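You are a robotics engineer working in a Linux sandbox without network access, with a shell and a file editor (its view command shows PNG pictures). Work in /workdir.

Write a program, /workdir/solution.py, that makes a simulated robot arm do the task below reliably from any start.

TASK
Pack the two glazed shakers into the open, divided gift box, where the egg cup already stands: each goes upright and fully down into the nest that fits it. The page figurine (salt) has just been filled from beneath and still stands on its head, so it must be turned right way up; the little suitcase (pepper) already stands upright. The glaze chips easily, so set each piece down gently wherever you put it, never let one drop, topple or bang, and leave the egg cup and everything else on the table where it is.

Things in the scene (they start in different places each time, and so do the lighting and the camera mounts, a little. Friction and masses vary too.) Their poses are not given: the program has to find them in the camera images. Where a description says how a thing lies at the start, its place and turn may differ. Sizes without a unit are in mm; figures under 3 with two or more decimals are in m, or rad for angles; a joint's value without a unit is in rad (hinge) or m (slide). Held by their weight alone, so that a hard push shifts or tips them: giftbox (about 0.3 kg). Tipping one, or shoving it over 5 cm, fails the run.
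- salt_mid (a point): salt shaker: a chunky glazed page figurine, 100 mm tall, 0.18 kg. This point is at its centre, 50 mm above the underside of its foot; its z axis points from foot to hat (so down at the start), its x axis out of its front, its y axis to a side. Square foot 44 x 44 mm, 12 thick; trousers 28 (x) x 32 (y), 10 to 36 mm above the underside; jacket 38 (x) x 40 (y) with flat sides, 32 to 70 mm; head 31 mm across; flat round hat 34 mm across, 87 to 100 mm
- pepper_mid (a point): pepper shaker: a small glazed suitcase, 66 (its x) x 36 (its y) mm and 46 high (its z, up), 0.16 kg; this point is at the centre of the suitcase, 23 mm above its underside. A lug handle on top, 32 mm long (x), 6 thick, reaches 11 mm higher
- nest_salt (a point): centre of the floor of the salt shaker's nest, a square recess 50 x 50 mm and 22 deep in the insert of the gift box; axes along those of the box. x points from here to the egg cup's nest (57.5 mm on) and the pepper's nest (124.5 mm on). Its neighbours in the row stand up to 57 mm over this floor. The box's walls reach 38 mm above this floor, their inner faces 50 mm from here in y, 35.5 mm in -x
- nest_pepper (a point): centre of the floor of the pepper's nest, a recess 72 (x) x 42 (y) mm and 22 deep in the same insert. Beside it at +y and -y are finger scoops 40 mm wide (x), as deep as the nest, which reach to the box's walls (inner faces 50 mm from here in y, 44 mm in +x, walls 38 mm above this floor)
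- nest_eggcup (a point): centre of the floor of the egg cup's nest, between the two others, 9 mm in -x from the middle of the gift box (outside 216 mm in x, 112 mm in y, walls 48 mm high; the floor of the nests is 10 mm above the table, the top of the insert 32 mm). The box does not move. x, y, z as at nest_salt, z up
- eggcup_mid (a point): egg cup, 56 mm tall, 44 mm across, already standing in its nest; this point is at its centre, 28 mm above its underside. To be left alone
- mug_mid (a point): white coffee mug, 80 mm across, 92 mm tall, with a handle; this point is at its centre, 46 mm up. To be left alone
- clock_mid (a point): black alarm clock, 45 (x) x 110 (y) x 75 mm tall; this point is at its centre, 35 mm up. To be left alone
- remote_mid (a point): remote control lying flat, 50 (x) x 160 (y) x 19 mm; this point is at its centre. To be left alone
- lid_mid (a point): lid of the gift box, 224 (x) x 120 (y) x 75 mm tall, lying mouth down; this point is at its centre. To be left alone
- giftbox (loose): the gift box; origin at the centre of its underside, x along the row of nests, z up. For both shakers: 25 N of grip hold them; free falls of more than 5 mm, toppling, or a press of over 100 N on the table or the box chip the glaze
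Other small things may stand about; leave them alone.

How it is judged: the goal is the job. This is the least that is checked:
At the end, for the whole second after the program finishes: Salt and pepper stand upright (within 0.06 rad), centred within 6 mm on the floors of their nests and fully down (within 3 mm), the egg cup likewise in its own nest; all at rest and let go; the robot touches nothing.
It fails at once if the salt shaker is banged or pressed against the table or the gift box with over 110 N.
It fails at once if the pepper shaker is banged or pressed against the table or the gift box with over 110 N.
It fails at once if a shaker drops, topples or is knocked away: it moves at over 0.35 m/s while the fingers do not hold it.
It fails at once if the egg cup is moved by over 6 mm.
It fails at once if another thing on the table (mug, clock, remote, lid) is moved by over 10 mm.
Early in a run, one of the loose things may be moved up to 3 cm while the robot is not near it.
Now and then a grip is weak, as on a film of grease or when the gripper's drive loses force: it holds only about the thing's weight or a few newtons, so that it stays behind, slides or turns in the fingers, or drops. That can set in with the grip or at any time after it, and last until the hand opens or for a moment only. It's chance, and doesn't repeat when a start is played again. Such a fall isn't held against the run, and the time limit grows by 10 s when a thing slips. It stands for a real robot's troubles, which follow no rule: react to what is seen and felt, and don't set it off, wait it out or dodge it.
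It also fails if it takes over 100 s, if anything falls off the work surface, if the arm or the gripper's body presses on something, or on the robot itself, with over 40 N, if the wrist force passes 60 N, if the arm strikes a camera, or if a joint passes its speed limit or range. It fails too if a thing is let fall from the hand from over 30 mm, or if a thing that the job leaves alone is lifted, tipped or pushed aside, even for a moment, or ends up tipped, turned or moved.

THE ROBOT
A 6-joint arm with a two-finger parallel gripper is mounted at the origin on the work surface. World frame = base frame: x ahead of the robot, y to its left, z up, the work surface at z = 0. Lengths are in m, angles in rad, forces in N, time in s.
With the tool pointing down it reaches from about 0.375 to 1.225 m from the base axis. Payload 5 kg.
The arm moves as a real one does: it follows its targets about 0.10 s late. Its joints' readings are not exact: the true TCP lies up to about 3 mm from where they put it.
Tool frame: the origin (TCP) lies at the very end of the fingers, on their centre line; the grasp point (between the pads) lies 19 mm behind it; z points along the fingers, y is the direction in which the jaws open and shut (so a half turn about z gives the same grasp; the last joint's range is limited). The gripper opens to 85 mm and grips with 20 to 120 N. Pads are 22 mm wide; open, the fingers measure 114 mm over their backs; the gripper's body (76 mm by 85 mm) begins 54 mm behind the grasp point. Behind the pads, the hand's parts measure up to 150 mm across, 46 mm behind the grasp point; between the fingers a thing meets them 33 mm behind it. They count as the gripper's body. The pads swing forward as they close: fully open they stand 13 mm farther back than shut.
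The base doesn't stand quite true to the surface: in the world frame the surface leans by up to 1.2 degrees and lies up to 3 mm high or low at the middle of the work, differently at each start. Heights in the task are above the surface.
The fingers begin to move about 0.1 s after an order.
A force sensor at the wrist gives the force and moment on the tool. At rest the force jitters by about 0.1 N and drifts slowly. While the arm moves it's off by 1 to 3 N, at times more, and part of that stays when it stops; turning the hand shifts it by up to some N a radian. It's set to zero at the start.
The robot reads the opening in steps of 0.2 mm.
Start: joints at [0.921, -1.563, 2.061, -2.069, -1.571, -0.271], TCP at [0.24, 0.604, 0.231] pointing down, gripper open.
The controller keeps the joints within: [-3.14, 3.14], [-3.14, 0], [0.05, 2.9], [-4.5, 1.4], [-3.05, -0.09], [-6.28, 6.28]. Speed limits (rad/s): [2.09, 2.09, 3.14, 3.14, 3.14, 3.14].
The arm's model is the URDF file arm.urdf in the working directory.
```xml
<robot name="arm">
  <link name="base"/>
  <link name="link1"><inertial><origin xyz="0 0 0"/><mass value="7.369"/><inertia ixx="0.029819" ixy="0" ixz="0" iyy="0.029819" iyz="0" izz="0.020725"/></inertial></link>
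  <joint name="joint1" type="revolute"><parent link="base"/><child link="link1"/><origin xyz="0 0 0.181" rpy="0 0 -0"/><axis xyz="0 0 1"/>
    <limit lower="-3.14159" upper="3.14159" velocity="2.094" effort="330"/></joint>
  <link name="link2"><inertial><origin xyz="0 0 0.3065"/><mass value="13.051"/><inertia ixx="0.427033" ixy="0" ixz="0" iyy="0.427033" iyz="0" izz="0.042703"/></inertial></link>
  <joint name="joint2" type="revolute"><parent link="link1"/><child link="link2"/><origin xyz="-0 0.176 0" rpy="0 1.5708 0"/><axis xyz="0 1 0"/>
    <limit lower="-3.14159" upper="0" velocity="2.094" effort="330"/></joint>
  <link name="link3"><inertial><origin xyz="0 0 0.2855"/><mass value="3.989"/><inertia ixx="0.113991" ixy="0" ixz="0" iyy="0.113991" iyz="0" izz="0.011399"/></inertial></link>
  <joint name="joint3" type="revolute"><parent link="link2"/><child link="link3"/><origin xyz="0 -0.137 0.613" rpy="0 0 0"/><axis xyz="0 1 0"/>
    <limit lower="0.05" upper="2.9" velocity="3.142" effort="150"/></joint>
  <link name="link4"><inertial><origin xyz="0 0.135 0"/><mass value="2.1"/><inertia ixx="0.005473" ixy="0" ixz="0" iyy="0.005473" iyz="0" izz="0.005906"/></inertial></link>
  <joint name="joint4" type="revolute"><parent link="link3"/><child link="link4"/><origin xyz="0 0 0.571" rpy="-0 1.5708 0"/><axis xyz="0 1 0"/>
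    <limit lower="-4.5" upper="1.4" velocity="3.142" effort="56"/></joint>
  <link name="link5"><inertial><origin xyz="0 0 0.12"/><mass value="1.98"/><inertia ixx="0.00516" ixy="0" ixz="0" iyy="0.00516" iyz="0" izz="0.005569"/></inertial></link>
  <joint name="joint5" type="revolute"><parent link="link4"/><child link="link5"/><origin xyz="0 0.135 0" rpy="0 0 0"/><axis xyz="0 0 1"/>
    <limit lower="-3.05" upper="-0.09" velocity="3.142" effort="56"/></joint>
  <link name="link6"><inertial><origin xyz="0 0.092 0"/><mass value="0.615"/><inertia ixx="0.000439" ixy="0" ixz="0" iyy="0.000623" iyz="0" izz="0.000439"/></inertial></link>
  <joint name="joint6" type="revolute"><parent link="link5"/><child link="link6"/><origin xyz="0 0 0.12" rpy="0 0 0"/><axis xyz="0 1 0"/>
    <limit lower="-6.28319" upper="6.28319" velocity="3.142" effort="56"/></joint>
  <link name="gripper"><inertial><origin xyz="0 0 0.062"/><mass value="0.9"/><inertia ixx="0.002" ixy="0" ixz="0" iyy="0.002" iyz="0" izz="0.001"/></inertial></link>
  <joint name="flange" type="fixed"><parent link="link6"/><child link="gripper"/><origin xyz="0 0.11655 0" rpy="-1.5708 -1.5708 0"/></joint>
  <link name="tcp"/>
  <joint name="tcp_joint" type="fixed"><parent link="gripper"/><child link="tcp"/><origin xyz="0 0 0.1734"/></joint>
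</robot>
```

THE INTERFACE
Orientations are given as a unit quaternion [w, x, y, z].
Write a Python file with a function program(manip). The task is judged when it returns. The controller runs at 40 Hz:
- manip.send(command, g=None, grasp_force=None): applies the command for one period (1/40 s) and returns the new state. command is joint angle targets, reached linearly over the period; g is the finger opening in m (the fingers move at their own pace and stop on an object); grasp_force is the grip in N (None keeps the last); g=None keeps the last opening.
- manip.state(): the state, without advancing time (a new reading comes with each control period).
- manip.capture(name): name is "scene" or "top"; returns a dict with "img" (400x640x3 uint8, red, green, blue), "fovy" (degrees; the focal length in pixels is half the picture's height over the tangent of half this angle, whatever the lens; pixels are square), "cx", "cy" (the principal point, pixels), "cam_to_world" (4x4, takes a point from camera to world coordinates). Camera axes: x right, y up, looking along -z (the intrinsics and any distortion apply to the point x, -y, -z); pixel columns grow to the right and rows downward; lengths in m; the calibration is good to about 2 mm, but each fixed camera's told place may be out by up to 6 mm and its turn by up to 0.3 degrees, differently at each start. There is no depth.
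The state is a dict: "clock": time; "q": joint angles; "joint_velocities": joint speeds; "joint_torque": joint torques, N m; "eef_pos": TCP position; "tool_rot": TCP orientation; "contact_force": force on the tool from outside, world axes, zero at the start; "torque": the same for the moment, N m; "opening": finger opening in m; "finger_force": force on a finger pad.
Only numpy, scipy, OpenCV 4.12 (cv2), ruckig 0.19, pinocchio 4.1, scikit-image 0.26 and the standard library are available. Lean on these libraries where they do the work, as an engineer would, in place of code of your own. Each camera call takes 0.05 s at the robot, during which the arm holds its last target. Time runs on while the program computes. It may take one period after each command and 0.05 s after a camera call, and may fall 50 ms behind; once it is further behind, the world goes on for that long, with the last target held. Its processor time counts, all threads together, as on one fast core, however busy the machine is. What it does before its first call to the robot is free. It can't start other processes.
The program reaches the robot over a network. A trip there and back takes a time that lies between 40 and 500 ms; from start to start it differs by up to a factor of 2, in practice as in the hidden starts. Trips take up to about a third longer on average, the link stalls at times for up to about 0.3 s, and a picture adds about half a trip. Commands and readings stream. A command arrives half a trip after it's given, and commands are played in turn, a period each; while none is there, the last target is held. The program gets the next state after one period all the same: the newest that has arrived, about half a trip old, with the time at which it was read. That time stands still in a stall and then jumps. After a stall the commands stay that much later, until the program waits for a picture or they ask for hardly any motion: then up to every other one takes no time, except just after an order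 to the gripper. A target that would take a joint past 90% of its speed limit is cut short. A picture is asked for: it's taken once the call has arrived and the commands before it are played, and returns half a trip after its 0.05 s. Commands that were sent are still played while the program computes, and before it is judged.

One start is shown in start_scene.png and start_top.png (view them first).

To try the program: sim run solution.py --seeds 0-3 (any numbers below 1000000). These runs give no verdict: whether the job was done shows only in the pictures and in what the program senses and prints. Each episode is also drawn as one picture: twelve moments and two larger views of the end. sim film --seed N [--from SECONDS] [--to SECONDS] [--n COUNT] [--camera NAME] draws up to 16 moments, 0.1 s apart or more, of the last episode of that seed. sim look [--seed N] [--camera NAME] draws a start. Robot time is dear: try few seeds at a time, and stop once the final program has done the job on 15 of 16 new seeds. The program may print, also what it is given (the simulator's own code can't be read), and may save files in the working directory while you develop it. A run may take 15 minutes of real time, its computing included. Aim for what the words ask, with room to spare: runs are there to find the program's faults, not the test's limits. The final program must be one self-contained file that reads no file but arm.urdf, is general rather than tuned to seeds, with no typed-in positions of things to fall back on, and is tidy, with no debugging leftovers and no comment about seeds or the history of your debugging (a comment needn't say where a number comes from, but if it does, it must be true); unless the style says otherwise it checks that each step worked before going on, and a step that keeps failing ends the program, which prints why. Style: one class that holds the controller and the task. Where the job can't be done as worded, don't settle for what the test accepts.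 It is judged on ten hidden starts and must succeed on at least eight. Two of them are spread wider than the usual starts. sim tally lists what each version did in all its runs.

View /workdir/start_scene.png

View /workdir/start_top.png

```bash
cd /workdir; ls -la; sim --help; sim run --help; sim look --help; sim film --help; nproc; python3 -V
```

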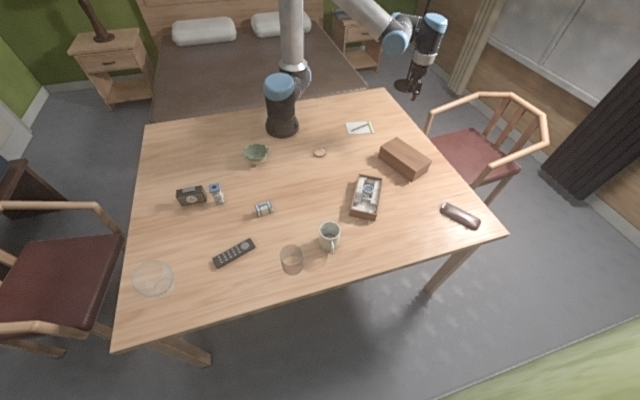

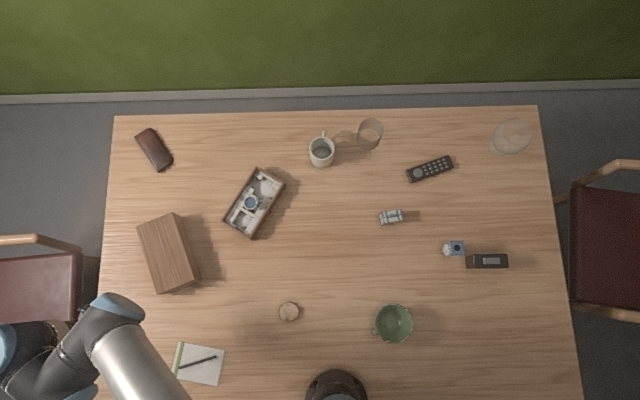

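```text
total 664
drwxr-xr-x  3 agent agent   4096 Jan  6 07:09 .
drwxr-xr-x 23 root  root    4096 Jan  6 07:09 ..
-rw-r--r--  1 agent agent   2861 Jan  1  1970 arm.urdf
drwxr-xr-x  2 agent agent   4096 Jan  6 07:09 pics
-rw-r--r--  1 agent agent 330742 Jan  1  1970 start_scene.png
-rw-r--r--  1 agent agent 329618 Jan  1  1970 start_top.png
usage: sim [-h] {run,look,film,tally} ...

positional arguments:
  {run,look,film,tally}

options:
  -h, --help            show this help message and exit
usage: sim run [-h] [--seeds SEEDS] [--film] program

positional arguments:
  program

options:
  -h, --help     show this help message and exit
  --seeds SEEDS
  --film
usage: sim look [-h] [--seed SEED] [--camera CAMERA]

options:
  -h, --help       show this help message and exit
  --seed SEED
  --camera CAMERA
usage: sim film [-h] [--seed SEED] [--from START] [--to STOP] [--n N]
                [--camera CAMERA]

options:
  -h, --help       show this help message and exit
  --seed SEED
  --from START
  --to STOP
  --n N
  --camera CAMERA
4
Python 3.13.15
```

```bash
cd /workdir; ls pics; sim tally; for s in 1 2; do sim look --seed $s --camera top; done; sim look --seed 1; ls -la pics; python3 -c "
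import cv2
a=cv2.imread('start_top.png');b=cv2.imread('start_scene.png');print(a.shape)
import numpy as np
def c(im,x,y,r): return cv2.resize(im[y-r:y+r,x-r:x+r],(500,500),interpolation=cv2.INTER_CUBIC)
cv2.imwrite('/tmp/z.png',np.vstack([np.hstack([c(a,254,203,45),c(a,392,217,20),c(a,454,248,20)]),np.hstack([c(b,366,197,35),c(b,263,208,20),c(b,216,194,20)])]))
"; pip list 2>/dev/null
```

View /tmp/z.png

```text
no runs yet
picture: /workdir/pics/look_1.png
picture: /workdir/pics/look_2.png
picture: /workdir/pics/look_3.png
total 996
drwxr-xr-x 2 agent agent   4096 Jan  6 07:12 .
drwxr-xr-x 3 agent agent   4096 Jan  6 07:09 ..
-rw-r--r-- 1 agent agent 332735 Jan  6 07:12 look_1.png
-rw-r--r-- 1 agent agent 336417 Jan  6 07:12 look_2.png
-rw-r--r-- 1 agent agent 333253 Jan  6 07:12 look_3.png
(400, 640, 3)
```

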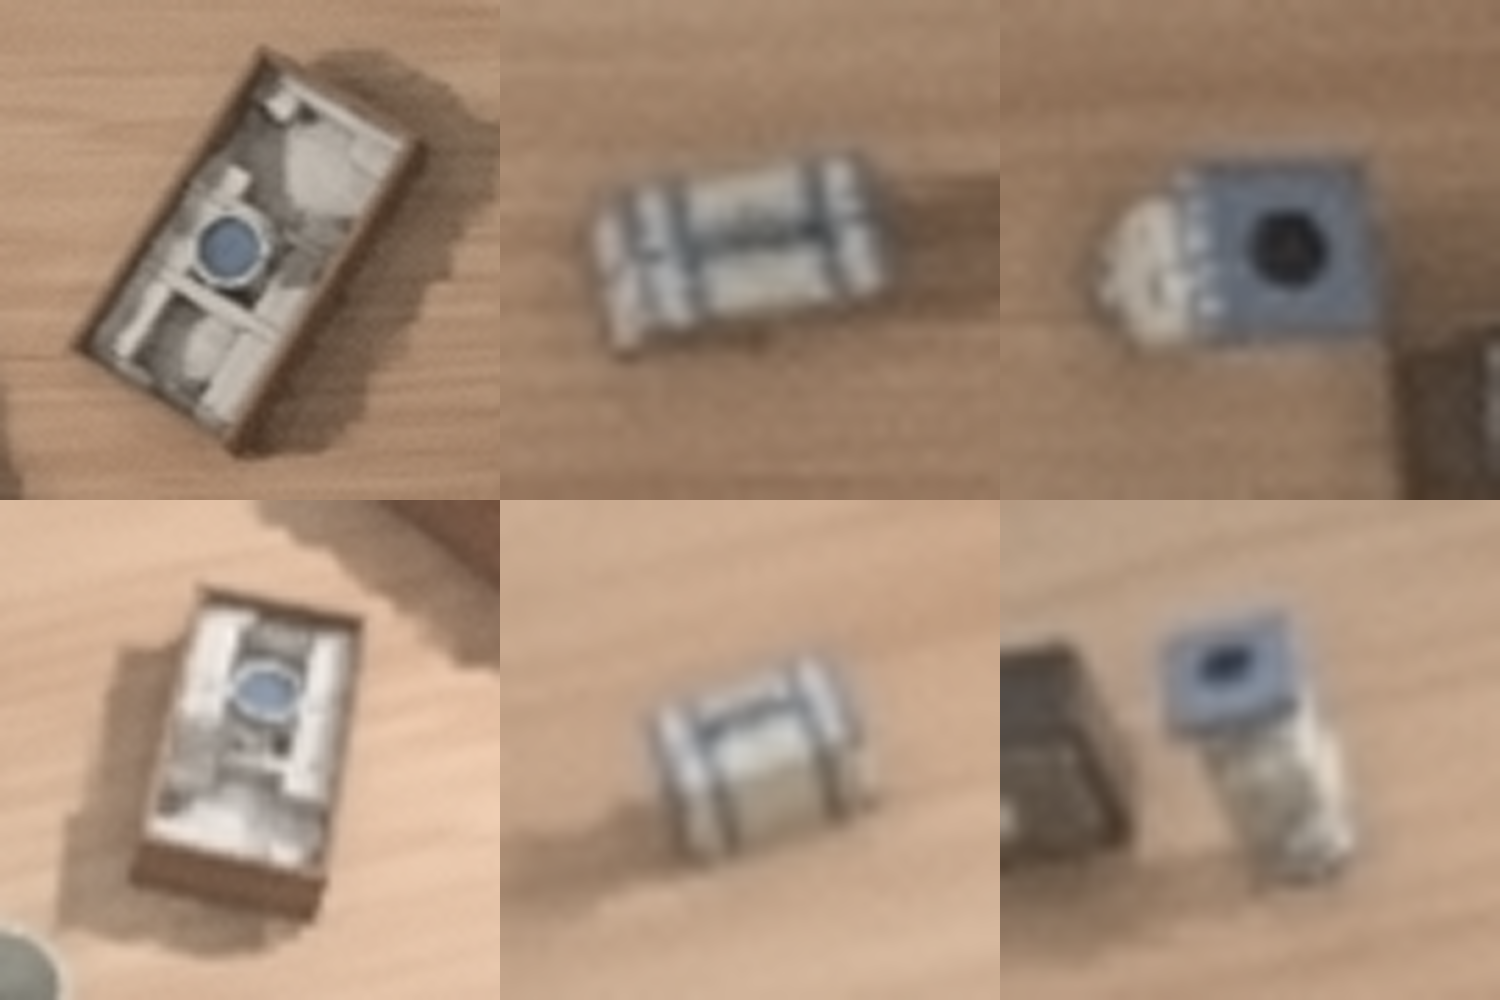

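```bash
cd /workdir; mkdir -p data dev; cat > dev/grab.py <<'E'
import numpy as np, pickle, time, os
def program(manip):
    s=manip.state(); print(s)
    out=[]
    for k in range(3):
        for n in ("top","scene"):
            c=manip.capture(n); c['name']=n; out.append(c); print(n, manip.state()['clock'])
    for c in out[:2]: print({k:v for k,v in c.items() if k!='img'})
    for i in range(10):
        s=manip.send(s['q'] if i==0 else q); 
        if i==0: q=s['q']
        print(s['clock'],s['contact_force'])
    i=len(os.listdir('/workdir/data'))
    pickle.dump(out,open(f'/workdir/data/g{i}.pkl','wb'))
E
sim run dev/grab.py --seeds 0-1; ls data pics
for s in 3 4 5 6 7 8 9 10 11 12; do sim look --seed $s --camera top; done
```

```text
seed 0: ran (2.8 s)
  peaks (forces smoothed over 0.04 s; joint_speed as a share of its limit): {'wrist_N': 0.04, 'joint_speed': 0.0}
  printed:
    {'clock': 0.0, 'q': array([ 0.92099574, -1.56330215,  2.06120804, -2.06879841, -1.57080033,
           -0.27101113]), 'joint_velocities': array([ 1.38654120e-03, -9.13256104e-04, -2.81194843e-03, -1.04599362e-03,
           -2.51421969e-03, -6.18459895e-05]), 'joint_torque': array([-1.85304759e-02, -4.28733349e+01, -4.12017792e+01, -4.10181407e+00,
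           -2.13208026e-02,  2.83670110e-03]), 'eef_pos': array([0.24038629, 0.60393186, 0.23134231]), 'tool_rot': array([-1.34627867e-05,  8.27585648e-01,  5.61339463e-01,  4.62221495e-05]), 'contact_force': array([0., 0., 0.]), 'torque': array([-7.97243999e-05, -1.12174778e-03,  6.78556896e-04]), 'finger_force': 0.0, 'opening': 0.08536}
    top 0.15
    scene 0.375
    top 0.5667
    scene 0.7583
    top 0.9583
    scene 1.15
    {'fovy': 55.14412215787574, 'cx': 319.83287328756495, 'cy': 200.4122161655014, 'cam_to_world': array([[-0.02485622,  0.97857833, -0.20436884,  0.36537283],
           [-0.99960278, -0.02704557, -0.00792618,  0.00125944],
           [-0.01328366,  0.20409065,  0.97886187,  1.24234385],
           [ 0.        ,  0.        ,  0.        ,  1.        ]]), 'name': 'top'}
    {'fovy': 73.7025627603133, 'cx': 317.67797216622535, 'cy': 201.18079136664883, 'cam_to_world': array([[ 0.31307409, -0.75230681,  0.57967153,  1.26434267],
           [ 0.94961737,  0.23862015, -0.20319271, -0.20661415],
           [ 0.01454195,  0.61408052,  0.7891094 ,  0.96554252],
           [ 0.        ,  0.        ,  0.        ,  1.        ]]), 'name': 'scene'}
    1.175 [ 0.04737925 -0.24845564 -0.1176313 ]
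    1.2 [ 0.07764845  0.10169392 -0.06359714]
    1.225 [ 0.08267901 -0.098099    0.21490434]
    1.25 [-0.03722543  0.00502843 -0.04061552]
    1.2667 [ 0.15781935  0.12010698 -0.23456253]
    1.3 [ 0.09332289 -0.06497323  0.04986748]
    1.3167 [-0.00317796 -0.04070437 -0.0959651 ]
    1.35 [ 0.13220242 -0.23084664  0.12133994]
    1.3667 [-0.16030042  0.27968979  0.14892431]
    1.4 [ 0.10170099  0.06548769 -0.06797239]
seed 1: ran (2.48 s)
  peaks (forces smoothed over 0.04 s; joint_speed as a share of its limit): {'wrist_N': 0.03, 'joint_speed': 0.0}
  printed:
    {'clock': 0.0, 'q': array([ 0.92100081, -1.56329747,  2.06120076, -2.06880351, -1.57079906,
           -0.27099749]), 'joint_velocities': array([-0.00057169,  0.00036858, -0.00216642, -0.00031545,  0.00403353,
            0.00240955]), 'joint_torque': array([-9.06766309e-01, -4.14245226e+01, -4.16361110e+01, -4.14100129e+00,
           -2.44448768e-02,  6.70162443e-03]), 'eef_pos': array([0.24038644, 0.60393793, 0.23134451]), 'tool_rot': array([-1.52907954e-05,  8.27588052e-01,  5.61335919e-01,  4.96614486e-05]), 'contact_force': array([0., 0., 0.]), 'torque': array([0.01300169, 0.0086673 , 0.00489918]), 'finger_force': 0.0, 'opening': 0.08536}
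    top 0.1083
    scene 0.2667
    top 0.4167
    scene 0.5667
    top 0.7167
    scene 0.85
    {'fovy': 55.14412215787574, 'cx': 319.83287328756495, 'cy': 200.4122161655014, 'cam_to_world': array([[-3.95050437e-02,  9.79830441e-01, -1.95886852e-01,
             3.68359141e-01],
           [-9.99189607e-01, -4.02504364e-02,  1.75745610e-04,
             2.70466208e-02],
           [-7.71233037e-03,  1.95735049e-01,  9.80626489e-01,
             1.26475906e+00],
           [ 0.00000000e+00,  0.00000000e+00,  0.00000000e+00,
             1.00000000e+00]]), 'name': 'top'}
    {'fovy': 73.7025627603133, 'cx': 317.67797216622535, 'cy': 201.18079136664883, 'cam_to_world': array([[ 3.47620846e-01, -7.18673926e-01,  6.02218843e-01,
             1.28205061e+00],
           [ 9.37635153e-01,  2.66264597e-01, -2.23480389e-01,
            -2.16255525e-01],
           [ 2.59971232e-04,  6.42347999e-01,  7.66413061e-01,
             9.16245558e-01],
           [ 0.00000000e+00,  0.00000000e+00,  0.00000000e+00,
             1.00000000e+00]]), 'name': 'scene'}
    0.8833 [-0.02223362  0.09709177 -0.12857585]
    0.9083 [ 0.07731931  0.08715274 -0.16856134]
    0.9333 [-0.09818267  0.22994087  0.01014304]
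    0.9583 [-0.0220246   0.19419403  0.02501707]
    0.9833 [-0.08581     0.07739775 -0.06408488]
    1.0083 [-0.0470787  -0.03144129 -0.00493932]
    1.0333 [-0.0098523  -0.02246705  0.00335062]
    1.0583 [ 0.08436562 -0.12474172 -0.02016393]
    1.0833 [ 0.06429473  0.06575621 -0.01554304]
    1.1083 [-0.16834462  0.18178006  0.09005388]
seed 0 drawn, picture: /workdir/pics/film_2_0.png
seed 1 drawn, picture: /workdir/pics/film_2_1.png
2 run
data:
g0.pkl
g1.pkl

pics:
film_2_0.png
film_2_1.png
look_1.png
look_2.png
look_3.png
picture: /workdir/pics/look_4.png
picture: /workdir/pics/look_5.png
picture: /workdir/pics/look_6.png
picture: /workdir/pics/look_7.png
picture: /workdir/pics/look_8.png
picture: /workdir/pics/look_9.png
picture: /workdir/pics/look_10.png
picture: /workdir/pics/look_11.png
picture: /workdir/pics/look_12.png
picture: /workdir/pics/look_13.png
```

```bash
cd /workdir; python3 -c "
import cv2,numpy as np
ims=[cv2.imread(f'pics/look_{i}.png') for i in [1,2,4,5,6,7,8,9,10,11,12,13]]
cv2.imwrite('/tmp/z.png',np.vstack([np.hstack(ims[i*3:i*3+3]) for i in range(4)]))"
```

View /tmp/z.png

View /workdir/pics/film_2_0.png

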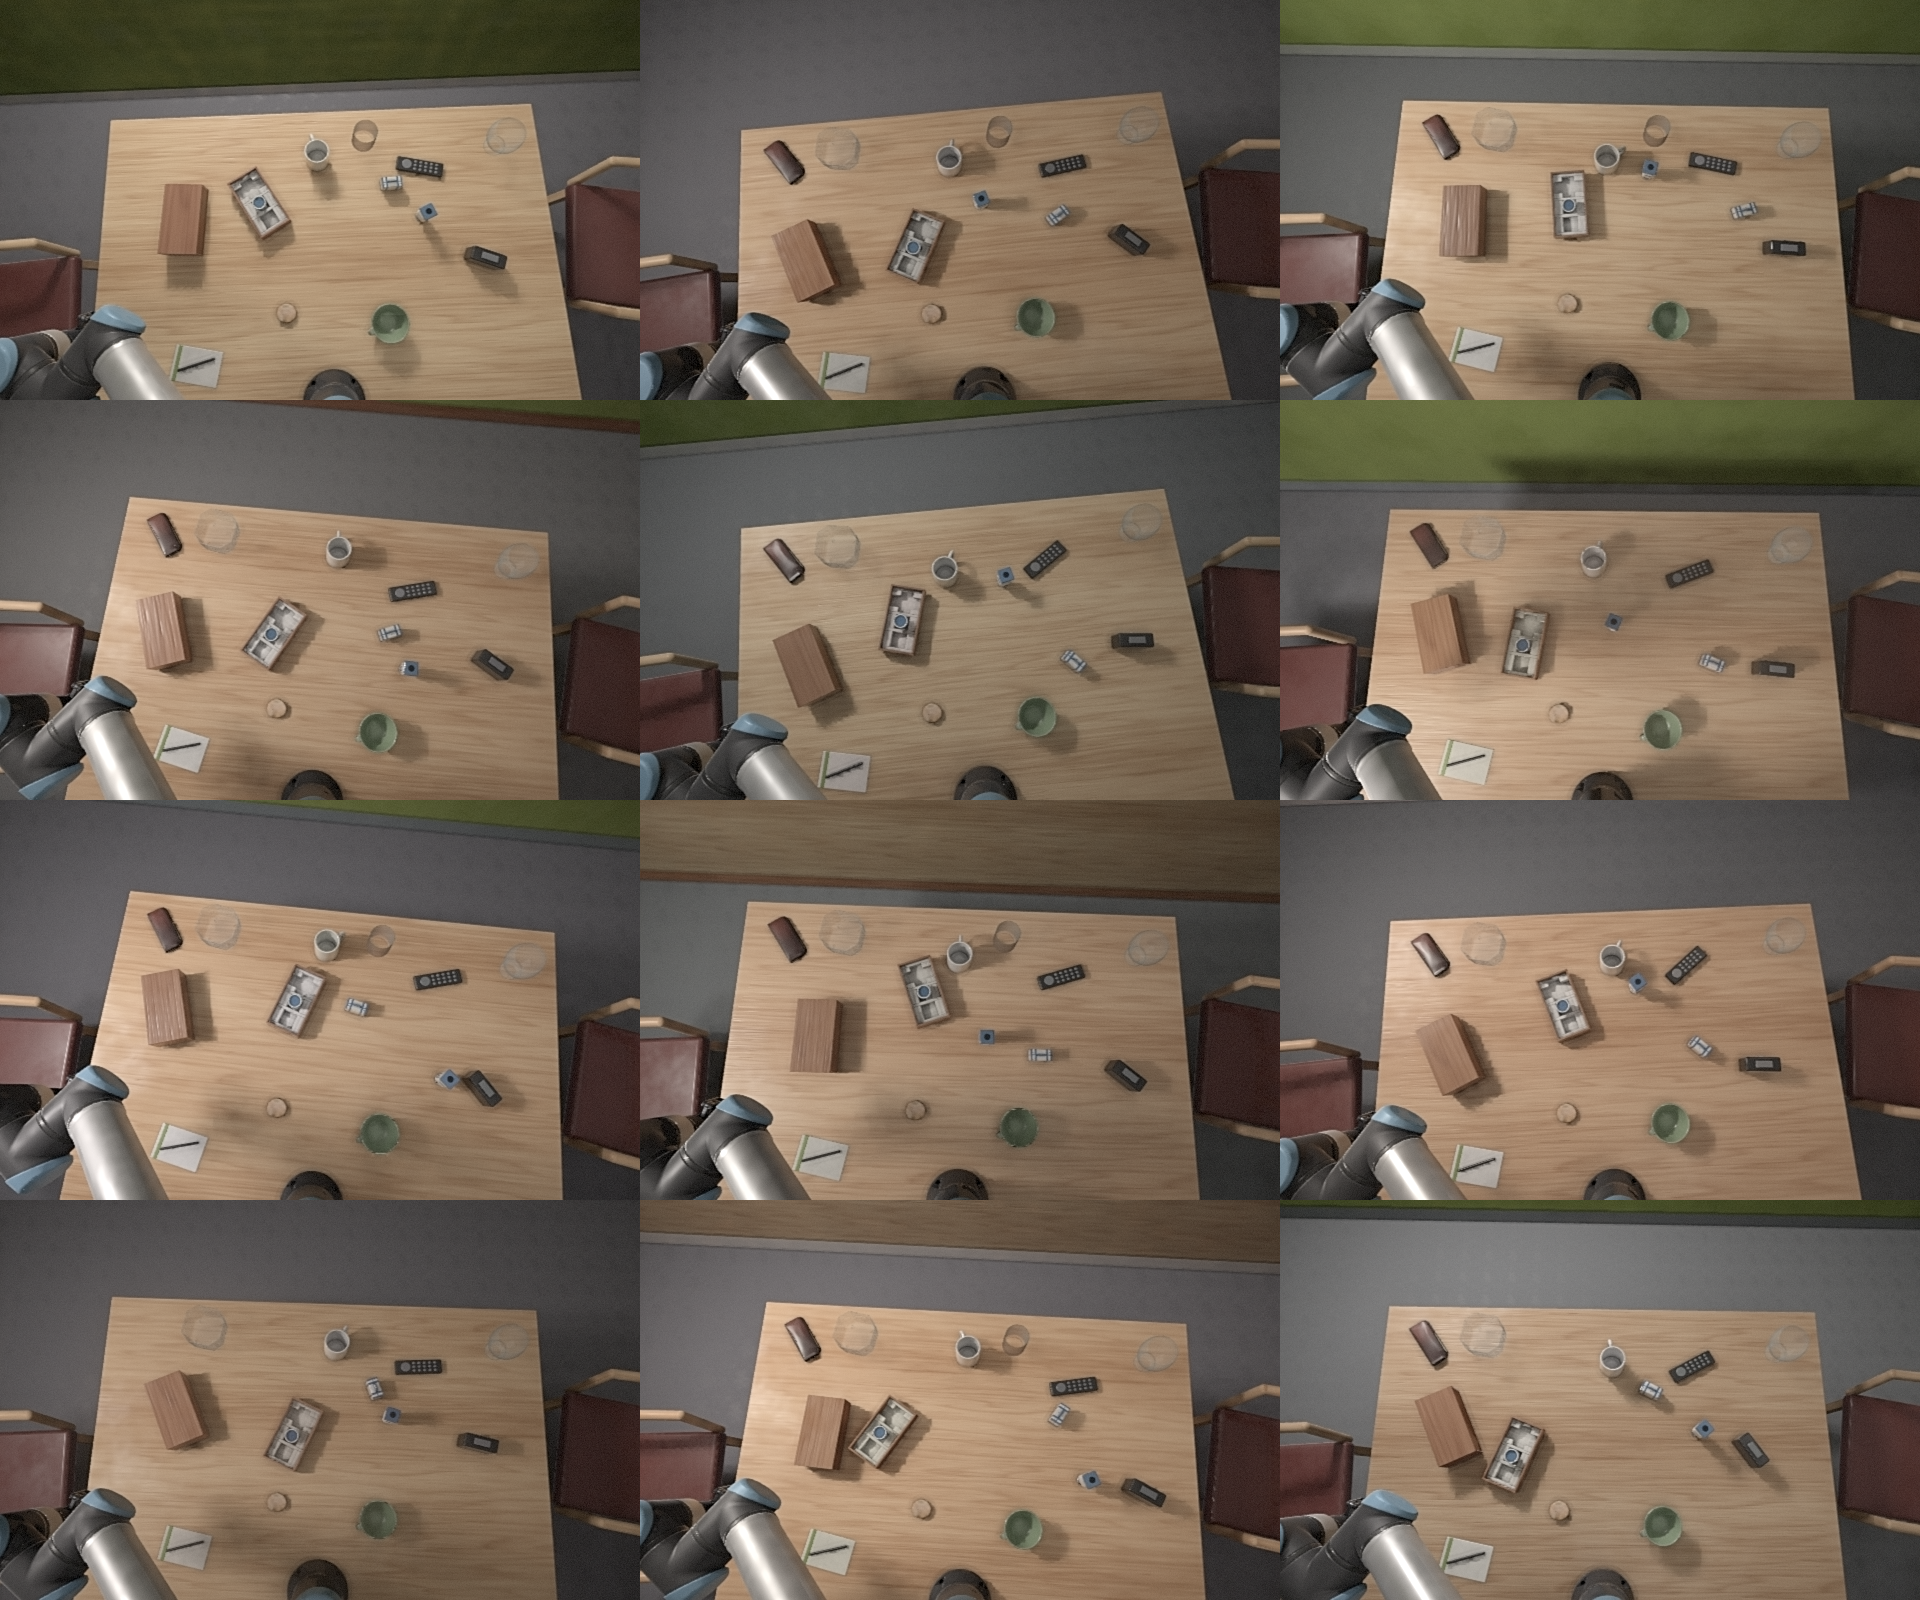

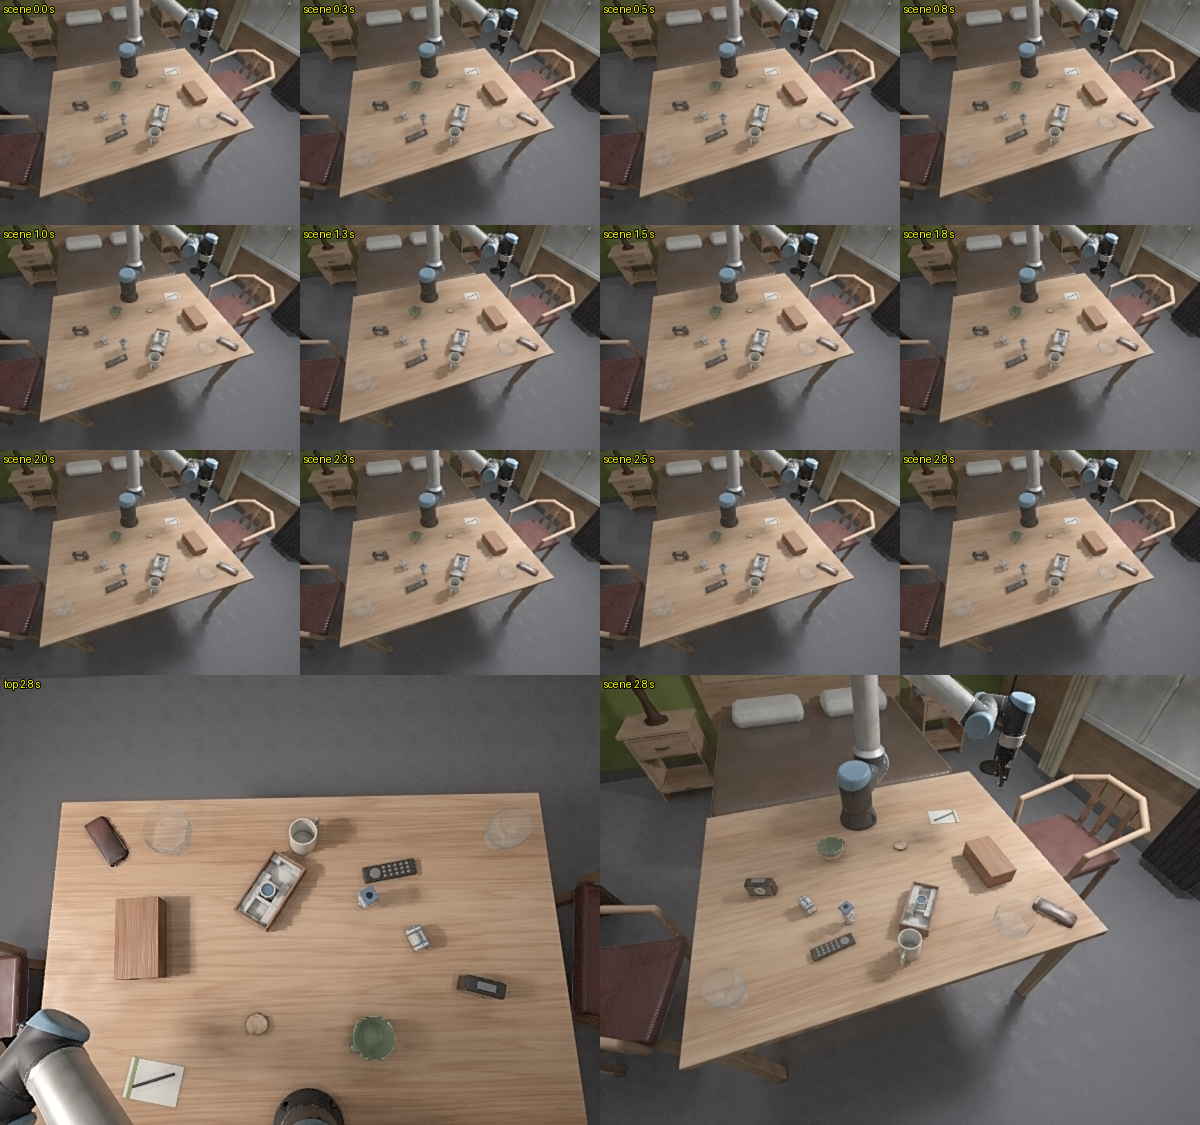

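```bash
cd /workdir; cat > dev/a1.py <<'E'
import pickle,numpy as np,cv2
def c(im,x,y,r): return cv2.resize(im[y-r:y+r,x-r:x+r],(480,480),interpolation=cv2.INTER_NEAREST)
d=pickle.load(open('data/g1.pkl','rb'))
t=np.array([x['img'] for x in d[0::2]],float); s=np.array([x['img'] for x in d[1::2]],float)
print(t.std(0,ddof=1)[250:300,250:350].mean((0,1)),s.std(0,ddof=1)[150:200,280:340].mean((0,1)),t.mean((1,2)),s.mean((1,2)))
T=t.mean(0);S=s.mean(0)
cv2.imwrite('/tmp/s.png',cv2.resize(S[...,::-1].astype('u1'),None,fx=2.5,fy=2.5,interpolation=cv2.INTER_CUBIC))
def f(I,k): return np.repeat(np.clip(60+3*(I[...,2]-k*I[...,0]),0,255)[...,None],3,2)
k=np.median((T[...,2]/T[...,0])[250:300,250:350]);print(k)
rows=[np.hstack([c(I,259,204,40),c(I,391,184,20),c(I,427,213,20)]) for I in (t[0],T,f(T,k))]
cv2.imwrite('/tmp/z.png',np.vstack(rows)[...,::-1].astype('u1'))
# straightness
def edge(I,p,q):
    p=np.array(p,float);q=np.array(q,float);n=(q-p)[::-1]*[1,-1];n/=np.linalg.norm(n)
    from scipy.ndimage import map_coordinates as mc
    o=[]
    for a in np.linspace(.03,.97,200):
        u=np.linspace(-6,6,49);P=p+a*(q-p)+u[:,None]*n
        g=np.abs(np.gradient(mc(I[...,0],P.T[::-1],order=1)))**4;o.append((g*u).sum()/g.sum())
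    o=np.array(o);x=np.linspace(-1,1,200);print(np.polyfit(x,o,2),np.std(o-np.polyval(np.polyfit(x,o,2),x)))
edge(T,(111,121),(531,104));edge(T,(531,104),(581,398))
E
python3 dev/a1.py
```

View /tmp/z.png

View /tmp/s.png

```text
[1.18794599 1.19136703 1.19482815] [0.90253172 0.91309974 0.91228738] [[127.94633203 111.01918359  98.69285156]
 [127.94374219 111.01355859  98.69079688]
 [127.94717969 111.01840234  98.69398047]] [[112.29298438 102.81603516  94.30641016]
 [112.29489453 102.81726172  94.31010156]
 [112.29242969 102.80910938  94.30469141]]
0.6838784216139353
[-7.69974039  1.15974251  4.92739974] 1.7122687861844996
[-0.22967091 -2.99856677  1.16102893] 0.07551518821197778
/workdir/dev/a1.py:9: RuntimeWarning: invalid value encountered in divide
  k=np.median((T[...,2]/T[...,0])[250:300,250:350]);print(k)
```

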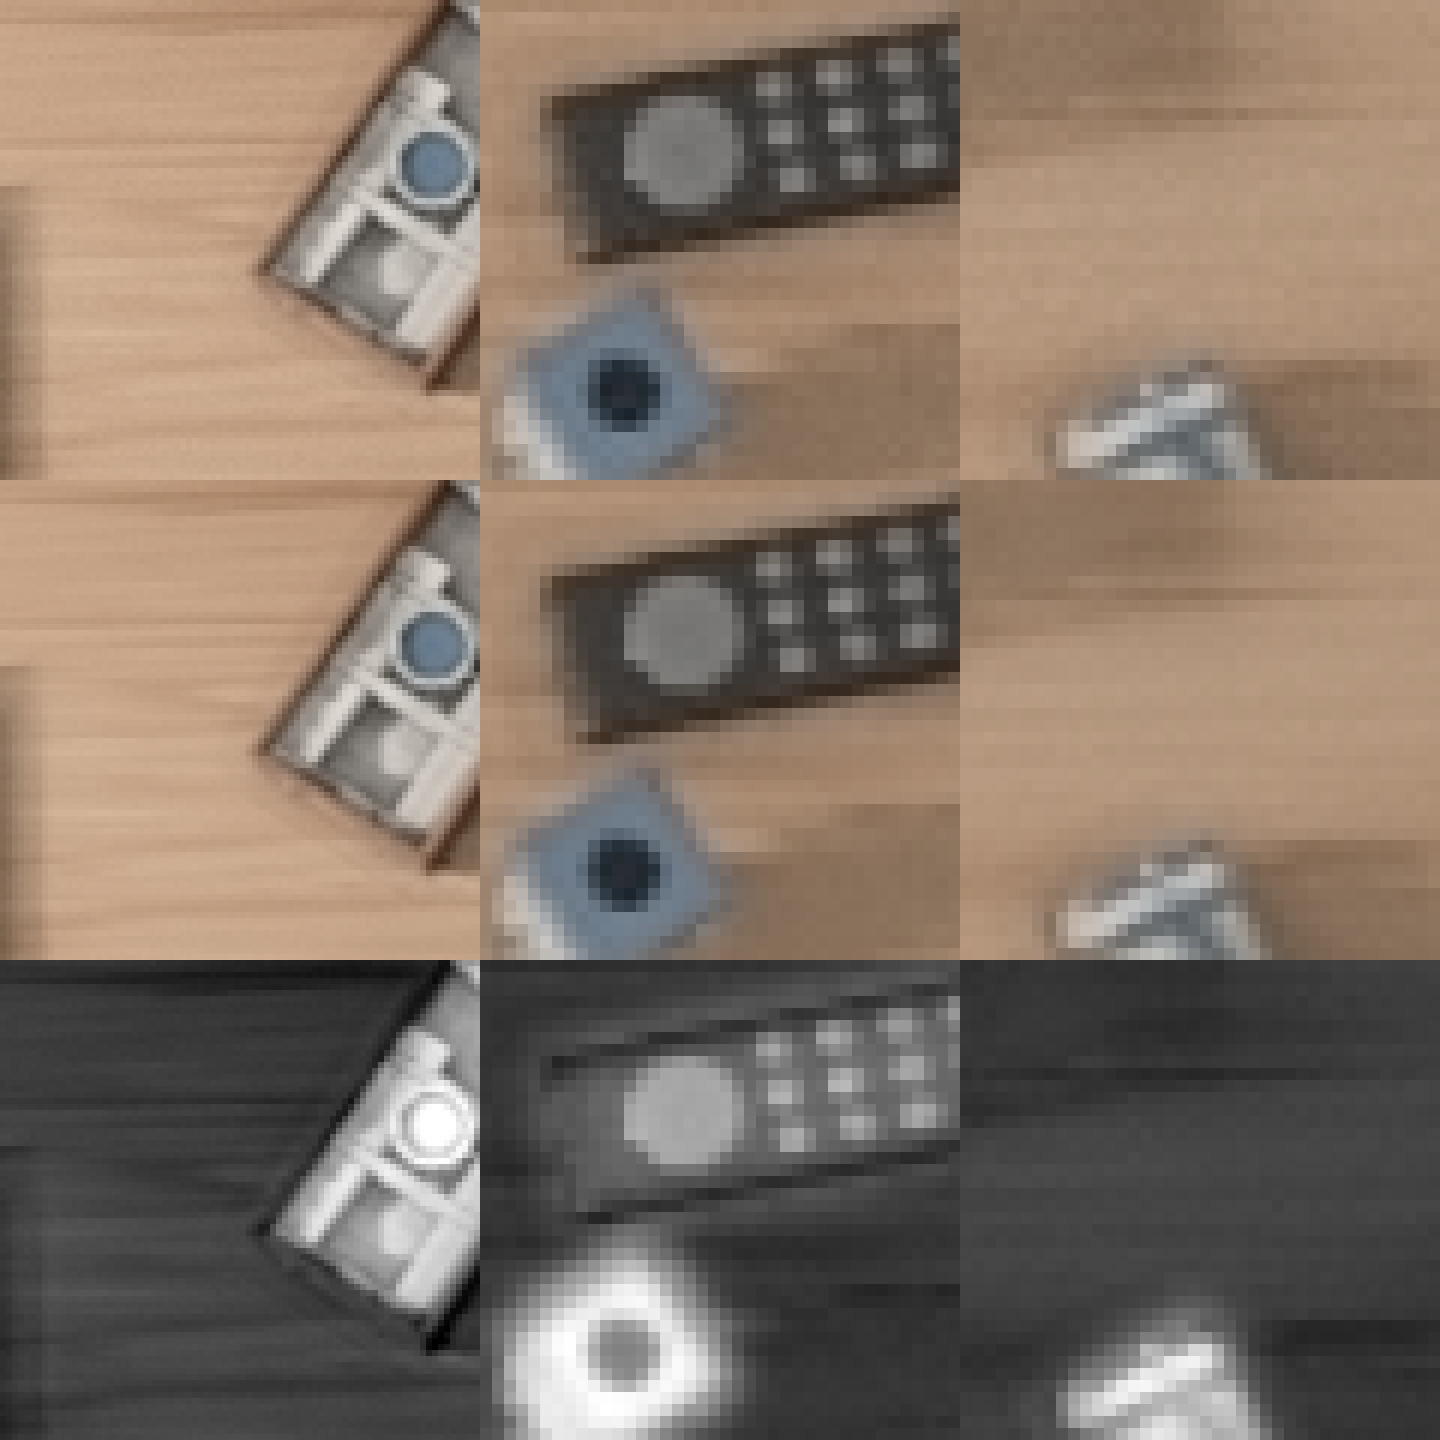

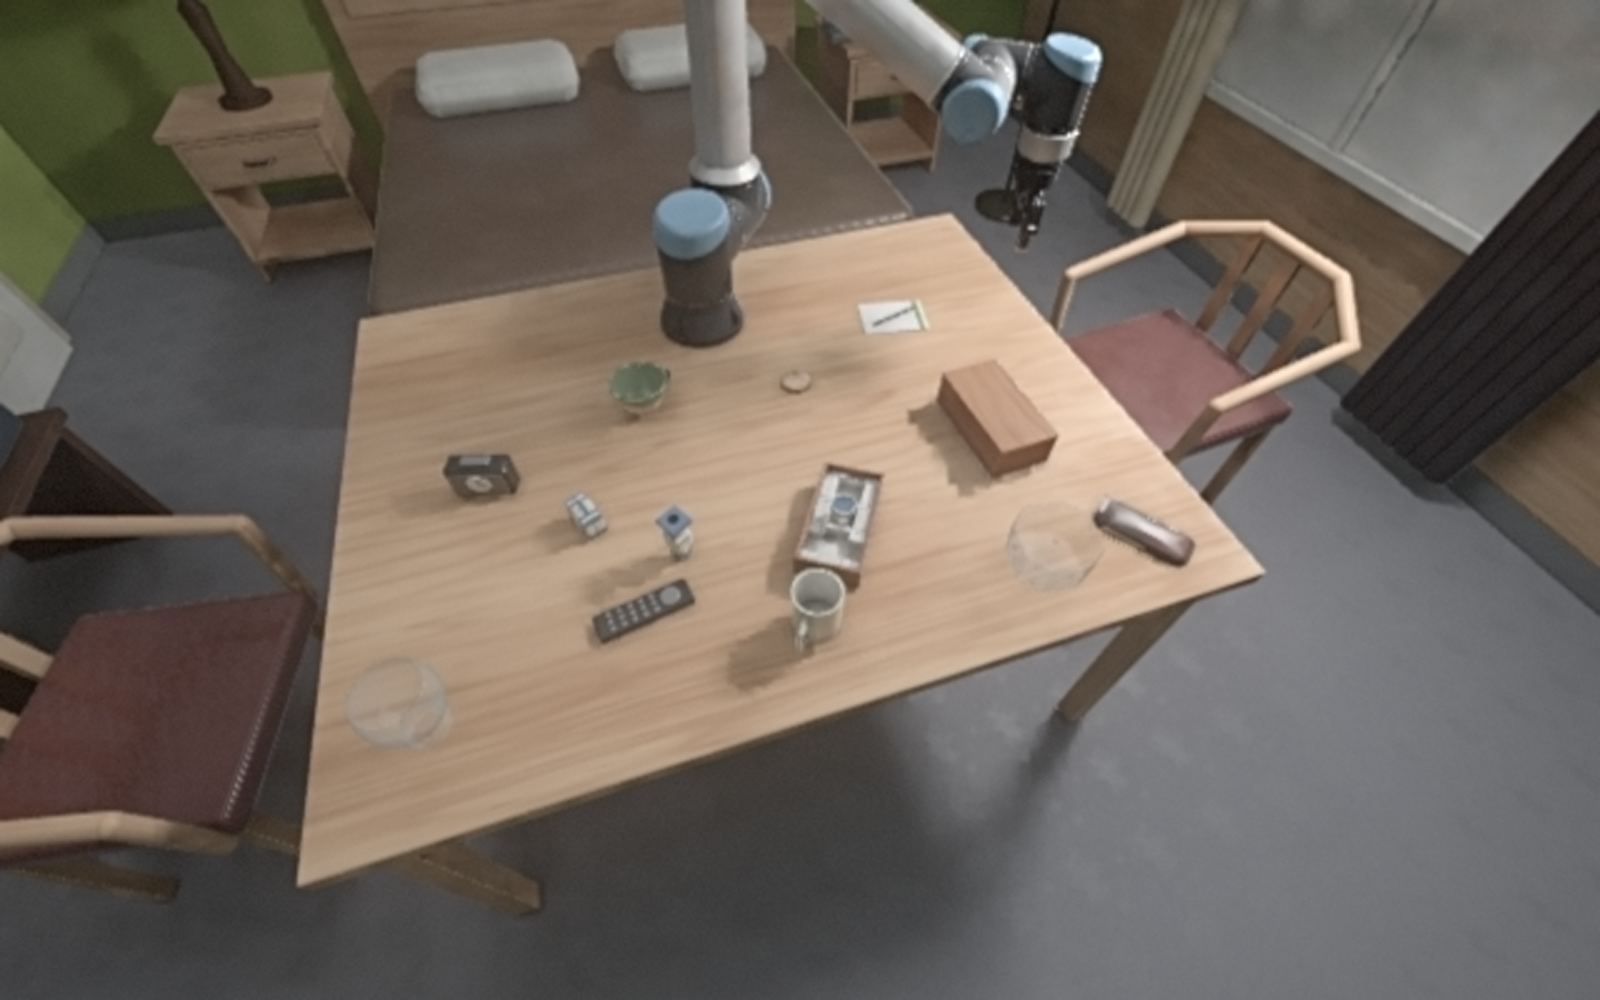

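```bash
cd /workdir; cat > dev/a2.py <<'E'
import pickle,numpy as np,cv2
from scipy.ndimage import map_coordinates as mc
d=pickle.load(open('data/g1.pkl','rb'))
T=np.array([x['img'] for x in d[0::2]],float).mean(0); S=np.array([x['img'] for x in d[1::2]],float).mean(0)
cv2.imwrite('/tmp/s.png',cv2.resize(T[...,::-1].astype('u1'),None,fx=2.5,fy=2.5,interpolation=cv2.INTER_CUBIC))
def edge(I,p,q):
    p=np.array(p,float);q=np.array(q,float);n=(q-p)[::-1]*[1,-1];n/=np.linalg.norm(n)
    o=[]
    for a in np.linspace(.03,.97,200):
        u=np.linspace(-5,5,41);P=p+a*(q-p)+u[:,None]*n
        g=np.abs(np.gradient(mc(I[...,0],P.T[::-1],order=1)))**4;o.append((g*u).sum()/g.sum())
    o=np.array(o);x=np.linspace(-1,1,200);print(np.polyfit(x,o,2),np.std(o-np.polyval(np.polyfit(x,o,2),x)))
edge(S,(119,354),(505,229));edge(S,(119,354),(144,128));edge(S,(380,86),(505,229))
edge(T,(66,106),(575,98));edge(T,(575,98),(620,398))
def ray(c,u,v):
    f=200/np.tan(np.radians(c['fovy']/2));M=c['cam_to_world'];return M[:3,3],M[:3,:3]@[(u-c['cx'])/f,-(v-c['cy'])/f,-1]
def pl(c,u,v,z):
    o,r=ray(c,u,v);return o+r*(z-o[2])/r[2]
print(pl(d[0],392.1,196.2,.1),pl(d[1],269.5,207,.1))
E
python3 dev/a2.py
```

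View /tmp/s.png

```text
[-0.02490018  0.02205201 -0.10728733] 0.08921692297161407
[-0.06186715 -0.11700235  0.90766446] 0.14312200395868055
[-0.11053317  0.25055218  1.13204218] 0.1187612627015126
[ 4.12141801 -1.70819089 -4.82473791] 1.666746945663348
[-0.24884221  0.07847319  0.03879686] 1.8310585012289649
[ 0.6108942  -0.20988263  0.1       ] [ 0.59804421 -0.17808232  0.1       ]
```

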